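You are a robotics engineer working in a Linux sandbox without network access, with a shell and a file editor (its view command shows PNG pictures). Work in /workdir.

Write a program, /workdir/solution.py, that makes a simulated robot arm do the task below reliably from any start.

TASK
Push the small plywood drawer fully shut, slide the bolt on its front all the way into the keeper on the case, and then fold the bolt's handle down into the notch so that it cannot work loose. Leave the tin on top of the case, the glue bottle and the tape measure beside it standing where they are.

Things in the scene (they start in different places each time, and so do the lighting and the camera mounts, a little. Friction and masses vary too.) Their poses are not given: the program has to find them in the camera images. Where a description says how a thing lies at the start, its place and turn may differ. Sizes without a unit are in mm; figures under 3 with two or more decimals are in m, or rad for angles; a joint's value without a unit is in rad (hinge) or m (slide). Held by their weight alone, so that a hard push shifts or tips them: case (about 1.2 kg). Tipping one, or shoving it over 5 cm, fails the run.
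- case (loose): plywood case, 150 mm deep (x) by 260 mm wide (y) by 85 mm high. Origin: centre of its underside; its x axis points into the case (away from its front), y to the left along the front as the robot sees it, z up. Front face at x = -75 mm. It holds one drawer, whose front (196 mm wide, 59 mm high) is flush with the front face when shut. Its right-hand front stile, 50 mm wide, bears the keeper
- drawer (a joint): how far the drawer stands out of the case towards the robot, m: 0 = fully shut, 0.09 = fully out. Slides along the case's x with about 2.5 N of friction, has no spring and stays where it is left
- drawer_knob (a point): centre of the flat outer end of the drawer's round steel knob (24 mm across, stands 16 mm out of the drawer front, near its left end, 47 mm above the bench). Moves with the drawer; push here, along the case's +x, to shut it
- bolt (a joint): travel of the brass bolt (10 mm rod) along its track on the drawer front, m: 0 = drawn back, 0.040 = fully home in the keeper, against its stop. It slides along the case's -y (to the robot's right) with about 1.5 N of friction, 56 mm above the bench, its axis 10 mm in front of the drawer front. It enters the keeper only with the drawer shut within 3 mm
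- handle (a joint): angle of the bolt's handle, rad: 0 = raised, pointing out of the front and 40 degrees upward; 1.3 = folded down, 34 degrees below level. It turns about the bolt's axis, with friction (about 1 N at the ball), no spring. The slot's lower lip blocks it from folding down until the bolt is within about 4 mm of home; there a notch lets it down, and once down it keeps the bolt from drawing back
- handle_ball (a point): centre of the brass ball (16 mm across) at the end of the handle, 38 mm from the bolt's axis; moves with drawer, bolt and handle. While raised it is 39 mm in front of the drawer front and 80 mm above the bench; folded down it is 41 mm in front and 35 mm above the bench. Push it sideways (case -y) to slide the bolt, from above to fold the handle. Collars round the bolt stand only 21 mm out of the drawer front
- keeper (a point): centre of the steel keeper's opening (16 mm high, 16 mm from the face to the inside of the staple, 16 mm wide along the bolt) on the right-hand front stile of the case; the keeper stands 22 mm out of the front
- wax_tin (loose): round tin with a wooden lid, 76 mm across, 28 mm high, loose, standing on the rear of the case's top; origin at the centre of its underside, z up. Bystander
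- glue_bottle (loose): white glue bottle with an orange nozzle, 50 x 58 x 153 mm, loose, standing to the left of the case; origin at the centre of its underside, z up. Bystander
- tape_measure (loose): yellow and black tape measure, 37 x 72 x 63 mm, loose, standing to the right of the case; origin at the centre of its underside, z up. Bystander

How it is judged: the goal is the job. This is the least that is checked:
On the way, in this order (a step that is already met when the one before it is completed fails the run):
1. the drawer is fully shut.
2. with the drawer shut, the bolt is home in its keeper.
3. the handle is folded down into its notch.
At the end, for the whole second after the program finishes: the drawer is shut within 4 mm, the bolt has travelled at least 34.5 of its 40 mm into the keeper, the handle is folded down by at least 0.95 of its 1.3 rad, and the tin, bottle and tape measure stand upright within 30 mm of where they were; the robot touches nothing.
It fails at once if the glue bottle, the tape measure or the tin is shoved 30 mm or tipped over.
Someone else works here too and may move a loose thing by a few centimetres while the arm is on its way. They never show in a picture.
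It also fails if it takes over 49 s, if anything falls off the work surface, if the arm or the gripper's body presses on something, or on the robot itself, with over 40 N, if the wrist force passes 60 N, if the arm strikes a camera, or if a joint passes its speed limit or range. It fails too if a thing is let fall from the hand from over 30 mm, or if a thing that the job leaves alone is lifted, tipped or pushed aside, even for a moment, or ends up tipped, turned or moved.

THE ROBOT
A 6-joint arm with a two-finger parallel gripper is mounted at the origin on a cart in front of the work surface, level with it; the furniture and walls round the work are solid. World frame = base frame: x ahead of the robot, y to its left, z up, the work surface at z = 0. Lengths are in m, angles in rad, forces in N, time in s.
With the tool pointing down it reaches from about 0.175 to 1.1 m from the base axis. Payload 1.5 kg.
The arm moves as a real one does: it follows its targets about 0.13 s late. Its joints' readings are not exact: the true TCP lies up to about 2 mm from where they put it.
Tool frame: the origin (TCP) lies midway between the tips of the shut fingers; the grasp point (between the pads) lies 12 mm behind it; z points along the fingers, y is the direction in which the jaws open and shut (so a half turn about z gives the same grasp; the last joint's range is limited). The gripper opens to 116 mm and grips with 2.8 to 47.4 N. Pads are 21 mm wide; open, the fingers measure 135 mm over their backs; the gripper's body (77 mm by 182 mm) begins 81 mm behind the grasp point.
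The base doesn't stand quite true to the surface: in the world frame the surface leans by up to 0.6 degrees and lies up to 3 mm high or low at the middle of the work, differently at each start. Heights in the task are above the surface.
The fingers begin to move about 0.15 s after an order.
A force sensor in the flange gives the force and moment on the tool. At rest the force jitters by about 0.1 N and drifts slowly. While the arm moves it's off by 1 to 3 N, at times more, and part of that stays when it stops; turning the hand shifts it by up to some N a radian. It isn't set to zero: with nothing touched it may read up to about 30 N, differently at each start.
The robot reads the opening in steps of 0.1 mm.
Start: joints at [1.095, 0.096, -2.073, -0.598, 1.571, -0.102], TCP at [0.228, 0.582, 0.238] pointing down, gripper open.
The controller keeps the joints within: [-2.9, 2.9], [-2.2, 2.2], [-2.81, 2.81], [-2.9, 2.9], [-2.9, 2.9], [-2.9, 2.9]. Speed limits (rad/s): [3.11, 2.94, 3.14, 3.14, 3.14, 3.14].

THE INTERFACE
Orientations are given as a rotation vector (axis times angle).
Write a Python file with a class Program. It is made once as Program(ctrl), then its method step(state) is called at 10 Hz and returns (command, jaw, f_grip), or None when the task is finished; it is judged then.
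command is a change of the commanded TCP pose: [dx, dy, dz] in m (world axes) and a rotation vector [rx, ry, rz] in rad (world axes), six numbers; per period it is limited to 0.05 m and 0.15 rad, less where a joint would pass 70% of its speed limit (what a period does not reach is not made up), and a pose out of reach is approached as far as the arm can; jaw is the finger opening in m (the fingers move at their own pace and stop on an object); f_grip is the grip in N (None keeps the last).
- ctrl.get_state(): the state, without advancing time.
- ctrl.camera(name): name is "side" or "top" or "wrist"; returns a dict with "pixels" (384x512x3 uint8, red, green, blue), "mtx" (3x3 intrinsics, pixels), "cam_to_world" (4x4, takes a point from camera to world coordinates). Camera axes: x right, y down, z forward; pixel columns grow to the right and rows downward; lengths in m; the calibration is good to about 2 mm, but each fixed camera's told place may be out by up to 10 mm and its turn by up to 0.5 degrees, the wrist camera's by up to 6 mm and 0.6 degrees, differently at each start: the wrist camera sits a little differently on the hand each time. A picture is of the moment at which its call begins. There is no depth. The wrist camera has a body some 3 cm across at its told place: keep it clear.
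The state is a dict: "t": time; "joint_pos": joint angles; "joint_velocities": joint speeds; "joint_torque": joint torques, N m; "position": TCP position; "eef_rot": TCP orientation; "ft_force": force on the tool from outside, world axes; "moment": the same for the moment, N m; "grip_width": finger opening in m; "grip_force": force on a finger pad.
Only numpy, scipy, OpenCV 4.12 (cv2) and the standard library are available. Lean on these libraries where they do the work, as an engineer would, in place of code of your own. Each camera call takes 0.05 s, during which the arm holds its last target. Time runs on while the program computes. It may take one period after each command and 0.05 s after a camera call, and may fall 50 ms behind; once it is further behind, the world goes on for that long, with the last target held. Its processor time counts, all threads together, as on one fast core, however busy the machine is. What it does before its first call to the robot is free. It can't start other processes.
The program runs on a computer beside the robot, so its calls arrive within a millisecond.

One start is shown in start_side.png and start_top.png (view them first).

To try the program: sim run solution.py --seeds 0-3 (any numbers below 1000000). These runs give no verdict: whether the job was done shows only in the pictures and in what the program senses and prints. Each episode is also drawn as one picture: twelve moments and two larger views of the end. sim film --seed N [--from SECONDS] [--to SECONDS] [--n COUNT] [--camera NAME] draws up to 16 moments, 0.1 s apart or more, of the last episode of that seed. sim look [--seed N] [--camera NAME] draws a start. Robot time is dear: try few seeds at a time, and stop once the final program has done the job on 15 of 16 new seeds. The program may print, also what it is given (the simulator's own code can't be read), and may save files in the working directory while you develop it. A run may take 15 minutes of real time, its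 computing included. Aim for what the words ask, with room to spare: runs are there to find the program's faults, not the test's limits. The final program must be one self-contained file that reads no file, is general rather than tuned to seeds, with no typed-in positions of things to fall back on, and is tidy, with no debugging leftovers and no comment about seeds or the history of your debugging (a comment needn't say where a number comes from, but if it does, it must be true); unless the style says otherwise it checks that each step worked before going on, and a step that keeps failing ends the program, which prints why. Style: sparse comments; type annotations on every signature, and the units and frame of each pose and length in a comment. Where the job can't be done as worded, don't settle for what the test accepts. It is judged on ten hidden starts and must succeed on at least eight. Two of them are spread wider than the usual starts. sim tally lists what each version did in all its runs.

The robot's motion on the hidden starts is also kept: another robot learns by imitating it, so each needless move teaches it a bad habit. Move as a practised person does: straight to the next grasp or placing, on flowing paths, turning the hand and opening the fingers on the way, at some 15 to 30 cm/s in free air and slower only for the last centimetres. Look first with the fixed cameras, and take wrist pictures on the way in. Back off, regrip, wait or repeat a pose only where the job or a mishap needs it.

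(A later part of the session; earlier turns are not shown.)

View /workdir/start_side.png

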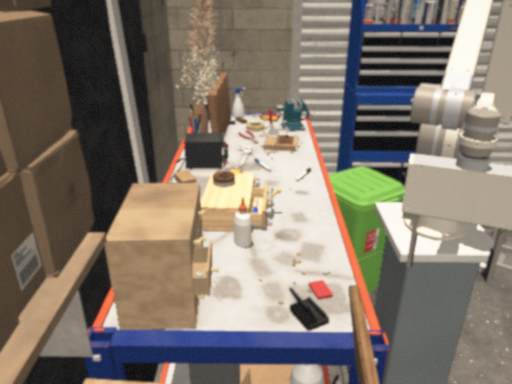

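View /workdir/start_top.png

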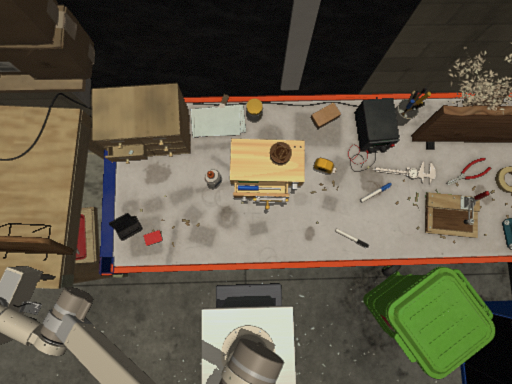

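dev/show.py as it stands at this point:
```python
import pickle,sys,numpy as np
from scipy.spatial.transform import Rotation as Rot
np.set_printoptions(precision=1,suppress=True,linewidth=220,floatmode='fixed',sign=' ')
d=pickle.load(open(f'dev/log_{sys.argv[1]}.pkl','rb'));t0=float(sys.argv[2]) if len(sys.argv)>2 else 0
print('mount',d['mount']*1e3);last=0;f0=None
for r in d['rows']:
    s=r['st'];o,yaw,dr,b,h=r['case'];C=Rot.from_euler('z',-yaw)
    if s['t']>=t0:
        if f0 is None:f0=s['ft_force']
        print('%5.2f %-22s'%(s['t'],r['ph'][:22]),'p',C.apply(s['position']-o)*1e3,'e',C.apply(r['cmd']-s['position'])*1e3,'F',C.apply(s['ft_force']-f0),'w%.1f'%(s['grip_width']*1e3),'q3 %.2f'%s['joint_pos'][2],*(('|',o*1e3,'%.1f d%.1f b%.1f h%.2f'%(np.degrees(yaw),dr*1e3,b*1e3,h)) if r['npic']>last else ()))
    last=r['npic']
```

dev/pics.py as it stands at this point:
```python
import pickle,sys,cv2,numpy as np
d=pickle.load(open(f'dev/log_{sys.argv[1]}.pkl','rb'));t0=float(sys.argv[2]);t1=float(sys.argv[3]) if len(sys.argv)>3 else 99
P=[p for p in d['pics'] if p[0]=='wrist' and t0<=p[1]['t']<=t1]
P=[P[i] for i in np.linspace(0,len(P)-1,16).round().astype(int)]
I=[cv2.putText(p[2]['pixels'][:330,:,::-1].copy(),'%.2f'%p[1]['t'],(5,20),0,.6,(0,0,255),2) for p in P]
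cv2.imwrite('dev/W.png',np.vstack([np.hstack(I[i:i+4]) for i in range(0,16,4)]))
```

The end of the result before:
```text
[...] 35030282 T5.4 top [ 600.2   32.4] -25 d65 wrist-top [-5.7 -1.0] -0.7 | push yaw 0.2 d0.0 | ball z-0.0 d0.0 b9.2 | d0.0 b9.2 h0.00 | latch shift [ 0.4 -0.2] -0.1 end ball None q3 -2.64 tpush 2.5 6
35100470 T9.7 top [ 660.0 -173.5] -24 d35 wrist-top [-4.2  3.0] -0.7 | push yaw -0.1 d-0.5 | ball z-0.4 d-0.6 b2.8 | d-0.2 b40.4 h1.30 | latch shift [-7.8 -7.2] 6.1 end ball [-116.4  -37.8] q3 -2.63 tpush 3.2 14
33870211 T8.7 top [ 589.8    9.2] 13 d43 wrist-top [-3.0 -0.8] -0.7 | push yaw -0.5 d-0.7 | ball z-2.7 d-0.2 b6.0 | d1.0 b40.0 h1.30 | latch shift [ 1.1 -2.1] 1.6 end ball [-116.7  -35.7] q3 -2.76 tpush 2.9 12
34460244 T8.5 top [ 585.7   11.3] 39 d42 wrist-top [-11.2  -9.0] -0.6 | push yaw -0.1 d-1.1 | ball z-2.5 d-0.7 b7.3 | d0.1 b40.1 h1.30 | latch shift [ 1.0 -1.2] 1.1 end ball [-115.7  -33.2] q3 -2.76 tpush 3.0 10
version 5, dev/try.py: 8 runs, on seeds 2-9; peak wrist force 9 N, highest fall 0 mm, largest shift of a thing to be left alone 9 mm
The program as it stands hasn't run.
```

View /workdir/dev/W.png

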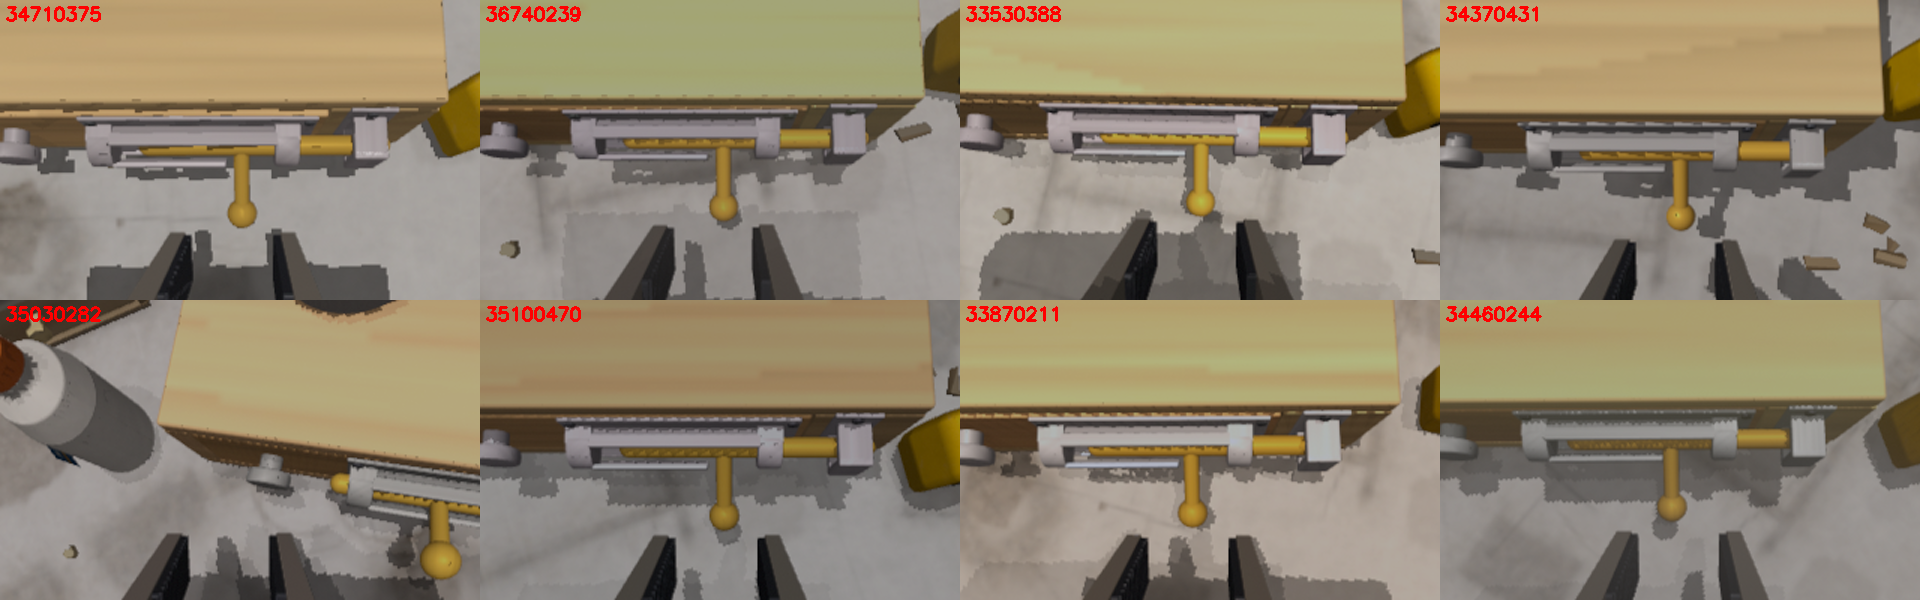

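```bash
cd /workdir; for k in "34710375 5.4" "35100470 5.8" "34460244 3" "35030282 2.3"; do echo $k; python3 dev/show.py $k; done; python3 dev/pics.py 35030282 1.5
```

View /workdir/dev/W.png

```text
34710375 5.4
mount [-1.0 -0.9  4.9]
 5.40 latch/slide_bolt/glide p [-116.5   -7.0   70.7] e [ 4.8  0.5  0.3] F [ 0.0  0.0  0.0] w34.0 q3 -2.63
 5.50 latch/slide_bolt/glide p [-114.2   -7.2   69.8] e [ 2.8 -5.3  1.2] F [-0.3  0.1 -0.6] w34.0 q3 -2.62
 5.60 latch/slide_bolt/glide p [-112.5  -10.6   71.0] e [ 1.2 -7.8  0.1] F [-0.0  0.1 -0.0] w31.2 q3 -2.62
 5.70 latch/slide_bolt/glide p [-111.1  -16.3   71.3] e [ 0.0 -8.2 -0.3] F [-2.3  2.8 -0.7] w22.0 q3 -2.62
 5.80 latch/slide_bolt/glide p [-109.6  -22.7   71.9] e [-1.3 -7.8 -0.8] F [-0.9  1.8 -2.1] w20.3 q3 -2.62
 5.90 latch/slide_bolt/glide p [-108.2  -28.9   72.4] e [-2.5 -7.4 -1.3] F [-1.7  2.3 -1.8] w20.1 q3 -2.62
 6.00 latch/slide_bolt/hold  p [-108.2  -34.7   72.3] e [-2.5 -3.6 -1.3] F [ 0.0  1.7 -1.6] w20.0 q3 -2.63
 6.10 latch/slide_bolt/hold  p [-108.8  -37.7   72.1] e [-1.9 -0.6 -1.1] F [ 2.2  2.1 -0.5] w17.2 q3 -2.63
 6.20 latch/slide_bolt/glide p [-112.6  -23.2   71.8] e [-1.2  0.1 -0.7] F [ 2.6  1.4 -0.3] w15.5 q3 -2.63 | [599.0 -35.7  -4.0] -7.6 d1.3 b25.4 h0.00
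 6.35 latch/slide_bolt/glide p [-113.2  -23.0   71.7] e [-0.2 -5.8 -0.7] F [ 1.3  0.7 -2.9] w15.5 q3 -2.63
 6.45 latch/slide_bolt/glide p [-113.0  -26.0   72.0] e [ 0.2 -8.9 -1.0] F [ 0.4  1.8 -1.8] w15.5 q3 -2.63
 6.55 latch/slide_bolt/hold  p [-112.7  -32.4   72.4] e [ 0.1 -6.1 -1.3] F [-0.3  1.8 -3.2] w15.5 q3 -2.63
 6.65 latch/slide_bolt/hold  p [-112.5  -36.8   72.3] e [-0.0 -1.7 -1.2] F [ 0.4  2.3 -1.5] w15.5 q3 -2.63
 6.75 latch/slide_bolt/glide p [-112.6  -26.9   72.0] e [-0.0 -0.5 -1.2] F [ 1.7  2.2 -1.1] w15.5 q3 -2.63 | [596.8 -40.2  -3.7] -4.4 d1.3 b29.2 h0.00
 6.90 latch/slide_bolt/glide p [-112.7  -26.9   71.8] e [ 0.7 -6.3 -1.0] F [ 1.5  1.2 -0.4] w15.5 q3 -2.63
 7.00 latch/slide_bolt/glide p [-112.9  -29.9   71.4] e [ 1.5 -8.1 -0.6] F [ 2.6  1.9 -0.2] w15.5 q3 -2.63
 7.10 latch/slide_bolt/hold  p [-113.4  -35.3   71.0] e [ 2.1 -3.8 -0.2] F [ 2.5  1.9 -0.7] w15.5 q3 -2.63
 7.20 latch/slide_bolt/hold  p [-113.8  -37.7   70.6] e [ 2.5 -1.4  0.2] F [ 2.5  1.8 -0.8] w15.5 q3 -2.63
 7.30 latch/fold_handle/glid p [-113.7  -38.0   70.5] e [ 2.3 -1.0  0.3] F [-1.0  2.0  0.4] w15.5 q3 -2.63 | [596.9 -40.4  -3.7] -4.4 d2.4 b40.5 h0.00
 7.45 latch/fold_handle/glid p [-113.4  -38.1   70.5] e [-1.5 -0.9 -4.7] F [-2.4  1.9  0.7] w15.5 q3 -2.63
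 7.55 latch/fold_handle/glid p [-112.6  -38.4   70.3] e [-5.0 -0.6 -9.8] F [-2.6  1.7  3.4] w15.5 q3 -2.63
 7.65 latch/fold_handle/glid p [-113.1  -39.1   65.9] e [ -6.2   0.1 -11.1] F [-3.5  1.6  4.3] w15.5 q3 -2.63
 7.75 latch/fold_handle/glid p [-115.2  -39.3   58.7] e [-5.0  0.3 -9.8] F [-2.8  1.8  2.4] w15.5 q3 -2.63
 7.85 latch/fold_handle/glid p [-117.2  -39.2   51.9] e [-3.0  0.2 -9.0] F [ 2.6 -0.4  1.5] w15.5 q3 -2.63
 7.95 latch/fold_handle/glid p [-119.5  -38.9   45.0] e [ 0.4 -0.1 -8.0] F [ 2.4 -1.3  2.2] w15.5 q3 -2.63
 8.05 latch/fold_handle/glid p [-121.7  -38.3   37.9] e [ 4.5 -0.7 -6.6] F [ 3.0 -1.1  2.2] w15.5 q3 -2.63
 8.15 latch/fold_handle/glid p [-120.5  -38.6   31.8] e [ 6.1 -0.4 -5.8] F [-0.2  1.5  1.7] w15.5 q3 -2.62
 8.25 latch/fold_handle/hold p [-117.9  -39.2   26.3] e [ 5.2  0.2 -2.7] F [-2.0  2.8  0.5] w15.5 q3 -2.61
 8.35 withdraw/hold          p [-115.3  -39.9   23.2] e [ 2.6  0.9  0.4] F [-2.0  1.1 -0.1] w15.5 q3 -2.60 | [596.9 -40.4  -3.7] -4.4 d2.4 b40.5 h1.29
 8.50 withdraw/hold          p [-114.2  -39.9   23.0] e [ 1.4  0.9  0.6] F [-2.7 -1.2 -2.4] w15.5 q3 -2.60
 8.60 withdraw/glide         p [-113.4  -39.5   23.7] e [ 0.7  0.5 -0.1] F [-0.2  0.2  0.0] w18.3 q3 -2.60
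 8.70 withdraw/glide         p [-112.5  -39.2   24.4] e [-3.2  0.2  4.4] F [-0.8  0.4 -1.0] w29.5 q3 -2.60
 8.80 withdraw/glide         p [-110.9  -39.6   29.4] e [-10.9   0.6   9.8] F [ 0.2  0.0 -0.5] w33.5 q3 -2.60
 8.90 withdraw/glide         p [-115.3  -38.4   38.6] e [-15.3  -0.6  15.5] F [ 0.8 -0.7 -1.4] w33.9 q3 -2.62
 9.00 withdraw/glide         p [-123.1  -37.0   52.3] e [-14.4  -2.0  13.7] F [ 1.2 -0.6 -0.5] w34.0 q3 -2.64
 9.10 withdraw/glide         p [-130.3  -36.7   66.1] e [-12.4  -2.3   8.8] F [ 1.2  0.6 -0.1] w34.0 q3 -2.67
 9.20 withdraw/glide         p [-135.6  -36.8   76.8] e [-10.5  -2.2   4.1] F [ 0.0 -0.0  0.0] w34.0 q3 -2.69
 9.30                        p [-139.4  -36.9   83.8] e [-8.4 -2.1 -0.2] F [-0.3 -0.1  0.9] w34.0 q3 -2.70
35100470 5.8
mount [-0.3 -2.7  6.6]
 5.80 latch/slide_bolt/glide p [-112.1   -1.3   72.4] e [ 1.9 -0.0 -1.4] F [ 0.0  0.0  0.0] w34.0 q3 -2.45
 5.90 latch/slide_bolt/glide p [-110.9   -1.5   71.1] e [ 0.7 -5.8 -0.1] F [ 0.4  1.3 -0.1] w34.0 q3 -2.44
 6.00 latch/slide_bolt/glide p [-109.5   -5.1   71.9] e [-0.9 -8.2 -0.8] F [ 0.2  1.2  0.1] w31.2 q3 -2.44
 6.10 latch/slide_bolt/glide p [-107.8  -10.6   72.3] e [-2.6 -8.7 -1.3] F [-2.6  2.5  1.1] w22.0 q3 -2.44
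 6.20 latch/slide_bolt/glide p [-107.4  -17.0   72.3] e [-3.1 -8.3 -1.2] F [-1.3  3.1  2.6] w20.3 q3 -2.45
 6.30 latch/slide_bolt/glide p [-108.4  -23.4   71.5] e [-2.2 -7.9 -0.5] F [ 2.3  3.7  0.2] w20.1 q3 -2.45
 6.40 latch/slide_bolt/glide p [-109.4  -29.6   71.3] e [-1.3 -7.2 -0.3] F [ 1.0  3.1  0.4] w20.1 q3 -2.46
 6.50 latch/slide_bolt/hold  p [-110.2  -35.1   71.4] e [-0.5 -3.2 -0.3] F [ 1.1  2.9 -0.4] w20.0 q3 -2.46
 6.60 latch/slide_bolt/hold  p [-110.6  -37.8   71.4] e [-0.0 -0.5 -0.4] F [ 1.4  3.2 -0.5] w17.2 q3 -2.46
 6.70 latch/slide_bolt/glide p [-109.1  -27.9   71.5] e [ 0.1  0.0 -0.4] F [ 2.2  1.9 -1.9] w15.5 q3 -2.46 | [ 652.4 -174.0   -0.4] -22.2 d0.5 b29.8 h0.00
 6.85 latch/slide_bolt/glide p [-109.1  -27.8   71.5] e [ 0.3 -5.9 -0.5] F [ 1.1  1.8 -1.3] w15.5 q3 -2.46
 6.95 latch/slide_bolt/glide p [-109.0  -30.7   71.5] e [ 0.4 -7.5 -0.5] F [ 0.7  3.4 -0.2] w15.5 q3 -2.46
 7.05 latch/slide_bolt/hold  p [-108.9  -36.0   71.5] e [ 0.4 -2.9 -0.5] F [-0.0  3.0 -0.4] w15.5 q3 -2.46
 7.15 latch/slide_bolt/hold  p [-108.8  -38.3   71.6] e [ 0.2 -0.6 -0.5] F [ 0.5  2.8 -0.8] w15.5 q3 -2.46
 7.25 latch/slide_bolt/glide p [-108.9  -29.1   71.5] e [ 0.2 -0.4 -0.5] F [ 0.5  2.8 -1.1] w15.5 q3 -2.46 | [ 649.5 -177.4   -0.4] -19.5 d0.5 b31.0 h0.00
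 7.40 latch/slide_bolt/glide p [-108.8  -29.0   71.6] e [ 0.4 -6.3 -0.6] F [ 0.0  3.1 -0.0] w15.5 q3 -2.46
 7.50 latch/slide_bolt/hold  p [-108.2  -32.5   72.0] e [-0.0 -6.8 -1.0] F [-1.2  2.4 -0.6] w15.5 q3 -2.46
 7.60 latch/slide_bolt/hold  p [-107.8  -37.6   72.4] e [-0.5 -1.8 -1.3] F [-1.8  2.0  0.3] w15.5 q3 -2.47
 7.70 latch/fold_handle/glid p [-107.9  -38.3   72.4] e [-0.6 -0.2 -1.4] F [ 0.6  3.6 -0.1] w15.5 q3 -2.46 | [ 649.5 -177.7   -0.4] -19.3 d-0.2 b40.4 h0.00
 7.85 latch/fold_handle/glid p [-108.1  -38.2   72.4] e [-3.9 -0.3 -6.2] F [ 3.4  2.9 -0.9] w15.5 q3 -2.47
 7.95 latch/fold_handle/glid p [-109.0  -38.1   72.1] e [ -5.6  -0.4 -11.3] F [ 2.9  1.1  0.9] w15.5 q3 -2.47
 8.05 latch/fold_handle/glid p [-112.3  -38.2   66.5] e [ -4.1  -0.3 -11.5] F [-0.7  1.1  2.9] w15.5 q3 -2.47
 8.15 latch/fold_handle/glid p [-115.8  -38.1   58.5] e [-1.6 -0.4 -9.4] F [-0.5  0.8  2.7] w15.5 q3 -2.48
 8.25 latch/fold_handle/glid p [-117.5  -38.1   51.3] e [ 0.3 -0.4 -8.2] F [ 3.5  1.2  0.3] w15.5 q3 -2.48
 8.35 latch/fold_handle/glid p [-119.4  -38.0   44.2] e [ 3.2 -0.5 -7.0] F [ 3.4 -1.1  2.7] w15.5 q3 -2.48
 8.45 latch/fold_handle/glid p [-120.2  -37.9   37.3] e [ 5.9 -0.6 -5.8] F [ 1.8 -0.0  2.4] w15.5 q3 -2.47
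 8.55 latch/fold_handle/glid p [-118.3  -38.0   31.3] e [ 6.8 -0.5 -5.1] F [-1.7  1.0  1.7] w15.5 q3 -2.47
 8.65 latch/fold_handle/hold p [-115.3  -38.2   26.1] e [ 5.4 -0.3 -2.3] F [-2.1  2.8  0.7] w15.5 q3 -2.46
 8.75 withdraw/hold          p [-112.3  -38.6   23.4] e [ 2.5  0.1  0.4] F [-2.9  2.5  3.1] w15.5 q3 -2.45 | [ 649.5 -177.7   -0.4] -19.3 d-0.2 b40.4 h1.30
 8.90 withdraw/hold          p [-110.5  -38.8   23.7] e [ 0.7  0.3  0.1] F [-2.1  1.8 -0.8] w15.5 q3 -2.45
 9.00 withdraw/glide         p [-110.3  -38.9   23.9] e [ 0.4  0.4 -0.1] F [ 0.0  1.7  0.3] w18.3 q3 -2.45
 9.10 withdraw/glide         p [-109.8  -38.9   24.3] e [-3.1  0.4  4.7] F [ 0.2  1.0 -0.4] w29.5 q3 -2.45
 9.20 withdraw/glide         p [-108.2  -39.1   29.5] e [-10.7   0.6   9.9] F [ 1.3  0.3  0.6] w33.5 q3 -2.45
 9.30 withdraw/glide         p [-112.9  -38.6   38.9] e [-14.7   0.1  15.5] F [ 1.8  1.1 -0.1] w33.9 q3 -2.46
 9.40 withdraw/glide         p [-121.0  -37.6   52.7] e [-13.6  -0.9  13.5] F [ 1.6  1.2 -0.4] w34.0 q3 -2.49
 9.50 withdraw/glide         p [-128.3  -36.7   66.5] e [-11.5  -1.8   8.6] F [ 0.4  0.6 -0.1] w34.0 q3 -2.51
 9.60 withdraw/glide         p [-133.7  -36.2   77.1] e [-9.5 -2.3  4.0] F [ 0.5  1.0  0.7] w34.0 q3 -2.53
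 9.70                        p [-137.8  -36.4   83.7] e [-7.0 -2.1  0.2] F [ 0.8  1.1  0.1] w34.0 q3 -2.54
34460244 3
mount [-0.8 -3.3  3.5]
 3.00 shut_drawer/glide      p [-174.2   89.1   65.2] e [  9.1 -10.8 -14.1] F [ 0.0  0.0  0.0] w0.5 q3 -2.72
 3.10 shut_drawer/glide      p [-170.6   83.4   55.0] e [13.2 -4.8 -4.7] F [-0.2  0.2 -0.3] w0.5 q3 -2.70 | [574.8   2.1  -0.0] 37.9 d41.9 b5.6 h0.00
 3.25 shut_drawer/glide      p [-161.6   81.6   49.9] e [12.2 -3.1 -0.5] F [ 0.1  0.2 -0.3] w0.5 q3 -2.69
 3.35 shut_drawer/glide      p [-153.9   79.2   51.1] e [11.8 -1.2 -2.6] F [-0.4 -0.2  1.5] w0.5 q3 -2.68 | [575.1   2.9  -0.0] 37.9 d42.3 b5.8 h0.00
 3.50 shut_drawer/glide      p [-142.3   78.1   50.0] e [ 8.3 -0.1 -2.7] F [-5.6  0.5  5.4] w0.5 q3 -2.66
 3.60 shut_drawer/glide      p [-135.9   78.0   49.0] e [ 9.5 -0.1 -2.9] F [-3.2  0.4  4.2] w0.5 q3 -2.65 | [575.3   3.2  -0.0] 37.9 d35.3 b5.6 h0.00
 3.75 shut_drawer/glide      p [-125.9   78.1   46.8] e [ 7.6 -0.2 -2.3] F [-3.7  0.1  3.0] w0.5 q3 -2.64
 3.85 shut_drawer/glide      p [-119.9   78.1   45.7] e [ 9.0 -0.2 -3.1] F [-3.8 -0.0  3.7] w0.5 q3 -2.63 | [575.5   3.4  -0.0] 37.9 d19.3 b5.5 h0.00
 4.00 shut_drawer/glide      p [-110.4   78.1   43.2] e [ 6.7 -0.2 -2.9] F [-2.1  0.3  3.0] w0.5 q3 -2.62
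 4.10 shut_drawer/hold       p [-104.9   78.1   41.6] e [ 5.0 -0.2 -3.1] F [-3.0 -0.2  2.6] w0.5 q3 -2.61
 4.20 shut_drawer/hold       p [-100.5   78.2   39.7] e [ 0.7 -0.3 -1.1] F [-1.9  0.3  2.7] w0.5 q3 -2.60
 4.30 reach_ball/glide       p [-99.6  78.2  38.9] e [-0.5 -0.4 -0.3] F [-5.0  0.3  5.6] w0.5 q3 -2.60 | [575.5   3.6  -0.0] 37.9 d-1.1 b5.4 h0.00
 4.45 reach_ball/glide       p [-99.6  78.1  38.9] e [-5.9 -0.8  2.2] F [-5.1  0.7  5.0] w0.5 q3 -2.60
 4.55 reach_ball/glide       p [-100.6   76.5   41.2] e [-13.9  -2.2   7.1] F [ 1.6  0.4  0.4] w0.5 q3 -2.60
 4.65 reach_ball/glide       p [-107.7   73.3   47.9] e [-16.5  -7.2  13.1] F [ 1.4  0.4 -0.8] w0.5 q3 -2.61
 4.75 reach_ball/glide       p [-117.1   65.8   59.9] e [-13.7 -11.7  15.9] F [ 0.4 -0.4 -0.8] w3.3 q3 -2.62
 4.85 reach_ball/glide       p [-124.6   55.4   74.3] e [ -9.6 -15.3  15.5] F [ 0.3  0.3 -0.1] w14.7 q3 -2.63 | [575.6   3.3  -0.0] 38.0 d-1.2 b6.1 h0.00
 5.00 reach_ball/glide       p [-130.1   39.1   91.9] e [ -4.1 -16.5   9.3] F [ 0.5  0.3  0.1] w31.7 q3 -2.64
 5.10 reach_ball/glide       p [-133.6   28.5   99.3] e [  3.9 -23.9   5.8] F [ 0.3  0.9  0.2] w33.7 q3 -2.64 | [576.0   4.4  -1.7] 38.0 d-0.8 b7.1 h0.00
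 5.25 reach_ball/glide       p [-129.2    8.6  105.1] e [  7.9 -12.4 -11.3] F [ 0.0 -0.2  1.9] w34.0 q3 -2.62
 5.35 reach_ball/glide       p [-124.9   -2.8  100.2] e [  8.4  -3.4 -15.8] F [ 1.1 -0.0  1.1] w34.0 q3 -2.60 | [576.4   5.1  -2.5] 38.0 d-0.7 b7.3 h0.00
 5.50 reach_ball/glide       p [-119.0   -6.5   84.4] e [ 6.7  0.3 -8.2] F [-0.4  1.1  0.6] w34.0 q3 -2.58
 5.60 reach_ball/glide       p [-115.4   -6.6   78.5] e [ 5.1  0.7 -6.7] F [ 0.4  0.1  1.4] w34.0 q3 -2.58
 5.70 latch/slide_bolt/glide p [-112.4   -5.9   73.3] e [ 2.5  0.1 -2.3] F [ 0.2 -0.3  0.4] w34.0 q3 -2.57
 5.80 latch/slide_bolt/glide p [-110.9   -5.8   71.2] e [ 0.8 -6.0 -0.2] F [ 0.5  0.5  0.7] w34.0 q3 -2.57
 5.90 latch/slide_bolt/glide p [-108.9   -9.5   72.4] e [-1.3 -8.3 -1.4] F [ 0.9  1.1  0.4] w31.2 q3 -2.56
 6.00 latch/slide_bolt/glide p [-107.8  -15.1   73.1] e [-2.6 -8.8 -2.0] F [-0.0  2.8  0.9] w22.0 q3 -2.55
 6.10 latch/slide_bolt/glide p [-107.9  -21.4   73.0] e [-2.6 -8.4 -1.9] F [ 2.3  2.7  0.4] w20.3 q3 -2.54
 6.20 latch/slide_bolt/glide p [-108.5  -28.0   72.7] e [-2.2 -7.8 -1.7] F [ 3.2  3.2 -0.9] w20.1 q3 -2.53
 6.30 latch/slide_bolt/hold  p [-109.3  -34.3   72.4] e [-1.4 -4.0 -1.4] F [ 2.3  1.9  0.3] w20.0 q3 -2.52
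 6.40 latch/slide_bolt/hold  p [-109.7  -38.0   72.3] e [-0.9 -0.3 -1.3] F [ 2.4  2.3 -0.0] w17.2 q3 -2.51
 6.50 latch/fold_handle/glid p [-110.6  -38.0   72.1] e [-0.7  0.2 -1.0] F [ 3.2  2.5  0.3] w15.5 q3 -2.51 | [576.6   5.4  -2.5] 38.3 d0.1 b40.1 h0.00
 6.65 latch/fold_handle/glid p [-110.8  -38.0   71.7] e [-3.9  0.2 -5.6] F [ 2.7  3.6  1.2] w15.5 q3 -2.51
 6.75 latch/fold_handle/glid p [-113.0  -38.3   68.3] e [-4.4  0.5 -7.5] F [ 0.5  3.9  1.7] w15.5 q3 -2.51
 6.85 latch/fold_handle/glid p [-115.0  -40.3   64.1] e [-4.2  2.6 -9.0] F [ 0.5  3.4  2.7] w15.5 q3 -2.51
 6.95 latch/fold_handle/glid p [-117.2  -40.6   58.2] e [-2.8  2.8 -9.0] F [ 1.1  0.9  2.4] w15.5 q3 -2.51
 7.05 latch/fold_handle/glid p [-118.7  -40.3   52.1] e [-1.3  2.5 -9.0] F [ 1.7 -1.2  2.5] w15.5 q3 -2.51
 7.15 latch/fold_handle/glid p [-119.2  -39.3   45.7] e [ 0.3  1.6 -8.4] F [ 1.6 -2.2  2.0] w15.5 q3 -2.51
 7.25 latch/fold_handle/glid p [-119.6  -38.0   39.1] e [ 2.6  0.2 -7.5] F [ 2.9 -1.4  2.2] w15.5 q3 -2.51
 7.35 latch/fold_handle/glid p [-120.0  -36.3   32.2] e [ 5.8 -1.5 -5.9] F [ 2.3 -1.2  3.8] w15.5 q3 -2.51
 7.45 latch/fold_handle/hold p [-117.9  -35.8   26.6] e [ 5.4 -2.0 -2.7] F [ 0.6 -1.0  3.3] w15.5 q3 -2.51
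 7.55 withdraw/hold          p [-115.4  -35.9   23.2] e [ 2.8 -1.9  0.7] F [-2.5  1.3  5.0] w15.5 q3 -2.50 | [576.6   5.4  -2.5] 38.3 d0.1 b40.1 h1.30
 7.70 withdraw/hold          p [-113.5  -36.1   23.2] e [ 0.9 -1.7  0.6] F [-2.2  1.0  2.6] w15.5 q3 -2.50
 7.80 withdraw/glide         p [-113.0  -36.2   23.4] e [ 0.4 -1.5  0.5] F [ 0.4  0.7  0.6] w18.3 q3 -2.50
 7.90 withdraw/glide         p [-112.7  -36.7   23.7] e [-2.9 -1.1  5.3] F [ 0.4  0.8 -0.1] w29.5 q3 -2.50
 8.00 withdraw/glide         p [-112.2  -38.4   28.2] e [-9.5  0.6 11.2] F [ 1.0  0.6 -0.1] w33.5 q3 -2.50
 8.10 withdraw/glide         p [-115.9  -39.9   38.2] e [-14.5   2.1  16.1] F [ 0.5  0.0  0.1] w33.9 q3 -2.51
 8.20 withdraw/glide         p [-123.3  -40.3   52.3] e [-14.0   2.5  14.0] F [ 0.9 -1.1 -0.2] w34.0 q3 -2.52
 8.30 withdraw/glide         p [-130.7  -40.8   66.3] e [-11.8   3.0   8.9] F [ 0.5 -0.1  1.2] w34.0 q3 -2.53
 8.40 withdraw/glide         p [-136.3  -41.3   76.9] e [-9.6  3.5  4.2] F [ 0.6  0.5  0.2] w34.0 q3 -2.54
 8.50                        p [-140.4  -41.2   83.7] e [-7.2  3.4  0.2] F [ 0.4  0.8  1.7] w34.0 q3 -2.55
35030282 2.3
mount [-0.4  0.6  3.8]
 2.30 reach_knob/glide       p [-206.2   86.2   81.1] e [  8.1  -4.7 -16.6] F [ 0.0  0.0  0.0] w0.5 q3 -2.64
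 2.40 reach_knob/glide       p [-200.8   80.9   71.0] e [ 11.1  -2.1 -17.2] F [-0.7  0.3  1.7] w0.5 q3 -2.64 | [594.4  31.4  -0.0] -25.4 d63.3 b9.5 h0.00
 2.55 shut_drawer/glide      p [-193.1   74.1   54.5] e [12.5  3.8 -5.7] F [-0.9 -0.7  0.7] w0.5 q3 -2.63
 2.65 shut_drawer/glide      p [-185.3   75.2   51.4] e [12.5  2.6 -3.1] F [-0.4 -0.5  1.2] w0.5 q3 -2.62 | [594.6  31.4  -0.0] -25.4 d63.6 b9.5 h0.00
 2.80 shut_drawer/glide      p [-172.1   78.3   51.6] e [ 7.3 -0.4 -3.9] F [-0.3 -0.4  0.7] w0.5 q3 -2.60
 2.90 shut_drawer/glide      p [-165.8   78.8   51.7] e [ 8.9 -1.2 -4.7] F [-1.1 -0.7  0.5] w0.5 q3 -2.59 | [594.9  31.7  -0.0] -25.4 d63.7 b9.5 h0.00
 3.05 shut_drawer/glide      p [-156.6   78.8   49.8] e [ 7.6 -1.1 -3.4] F [-3.1 -0.1  3.7] w0.5 q3 -2.57
 3.15 shut_drawer/glide      p [-150.8   78.7   48.3] e [ 9.8 -0.9 -2.7] F [-3.0 -0.1  4.0] w0.5 q3 -2.56 | [595.1  31.8  -0.0] -25.3 d49.2 b9.3 h0.00
 3.30 shut_drawer/glide      p [-140.5   78.6   47.0] e [ 7.5 -0.8 -2.2] F [-3.0 -0.6  4.3] w0.5 q3 -2.55
 3.40 shut_drawer/glide      p [-134.8   78.4   45.9] e [ 9.7 -0.6 -2.1] F [-4.1 -0.4  5.2] w0.5 q3 -2.54 | [595.3  31.8  -0.0] -25.3 d33.3 b9.2 h0.00
 3.55 shut_drawer/glide      p [-124.6   78.3   44.7] e [ 7.4 -0.5 -2.1] F [-3.7 -0.1  4.0] w0.5 q3 -2.52
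 3.65 shut_drawer/glide      p [-118.9   78.3   43.6] e [ 9.6 -0.4 -2.4] F [-3.9 -0.0  4.4] w0.5 q3 -2.51
 3.75 shut_drawer/glide      p [-111.3   78.3   42.2] e [ 8.5 -0.4 -2.7] F [-3.9 -0.8  4.7] w0.5 q3 -2.50
 3.85 shut_drawer/hold       p [-104.1   78.4   40.8] e [ 4.2 -0.4 -2.2] F [-3.0 -0.8  4.4] w0.5 q3 -2.49
 3.95 shut_drawer/hold       p [-100.2   78.5   39.7] e [ 0.4 -0.6 -1.1] F [-7.2 -1.6  7.9] w0.5 q3 -2.48
 4.05 shut_drawer/confirm/ho p [-99.9  78.6  39.4] e [-0.0 -0.7 -0.8] F [-6.6 -0.5  7.5] w0.5 q3 -2.48 | [595.3  31.8  -0.0] -25.3 d0.0 b9.2 h0.00
 4.20 shut_drawer/confirm/ho p [-99.9  78.6  39.4] e [-0.0 -0.7 -0.8] F [-6.5 -0.5  7.9] w0.5 q3 -2.48 | [595.3  31.8  -0.0] -25.3 d0.0 b9.2 h0.00
 4.35 shut_drawer/confirm/ho p [-99.9  78.6  39.4] e [ 0.0 -0.7 -0.8] F [-6.6 -0.5  7.6] w0.5 q3 -2.48 | [595.3  31.8  -0.0] -25.3 d0.0 b9.2 h0.00
 4.50 withdraw/hold          p [-99.9  78.6  39.4] e [ 0.0 -0.7 -0.8] F [-6.8 -0.5  7.4] w0.5 q3 -2.48
 4.60 withdraw/hold          p [-99.9  78.6  39.4] e [ 0.0 -0.7 -0.8] F [-6.5 -0.6  7.5] w0.5 q3 -2.48
 4.70 withdraw/glide         p [-100.1   79.1   39.4] e [ 0.3 -1.2 -0.9] F [-5.6  3.8  5.7] w2.7 q3 -2.48
 4.80 withdraw/glide         p [-100.3   79.0   39.2] e [-2.6 -1.1  4.5] F [-5.4  3.5  5.3] w3.3 q3 -2.48
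 4.90 withdraw/glide         p [-100.0   78.1   40.3] e [-9.0 -0.1 13.7] F [ 0.0 -0.7 -0.0] w25.1 q3 -2.48
 5.00 withdraw/glide         p [-102.7   77.5   50.3] e [-14.9   0.4  18.7] F [ 0.5  0.1  1.4] w33.0 q3 -2.49
 5.10 withdraw/glide         p [-110.4   77.3   64.4] e [-14.2   0.7  16.6] F [-0.5  0.6  1.1] w33.9 q3 -2.51
 5.20 withdraw/glide         p [-117.7   77.6   78.4] e [-12.1   0.3  11.4] F [ 0.1 -0.7  1.1] w34.0 q3 -2.53
 5.30 withdraw/glide         p [-123.2   77.9   89.0] e [-10.0  -0.0   6.7] F [-0.1 -1.3  0.5] w34.0 q3 -2.54
 5.40                        p [-127.3   78.1   95.9] e [-7.5 -0.1  2.6] F [ 0.4 -0.3  0.6] w34.0 q3 -2.55
```

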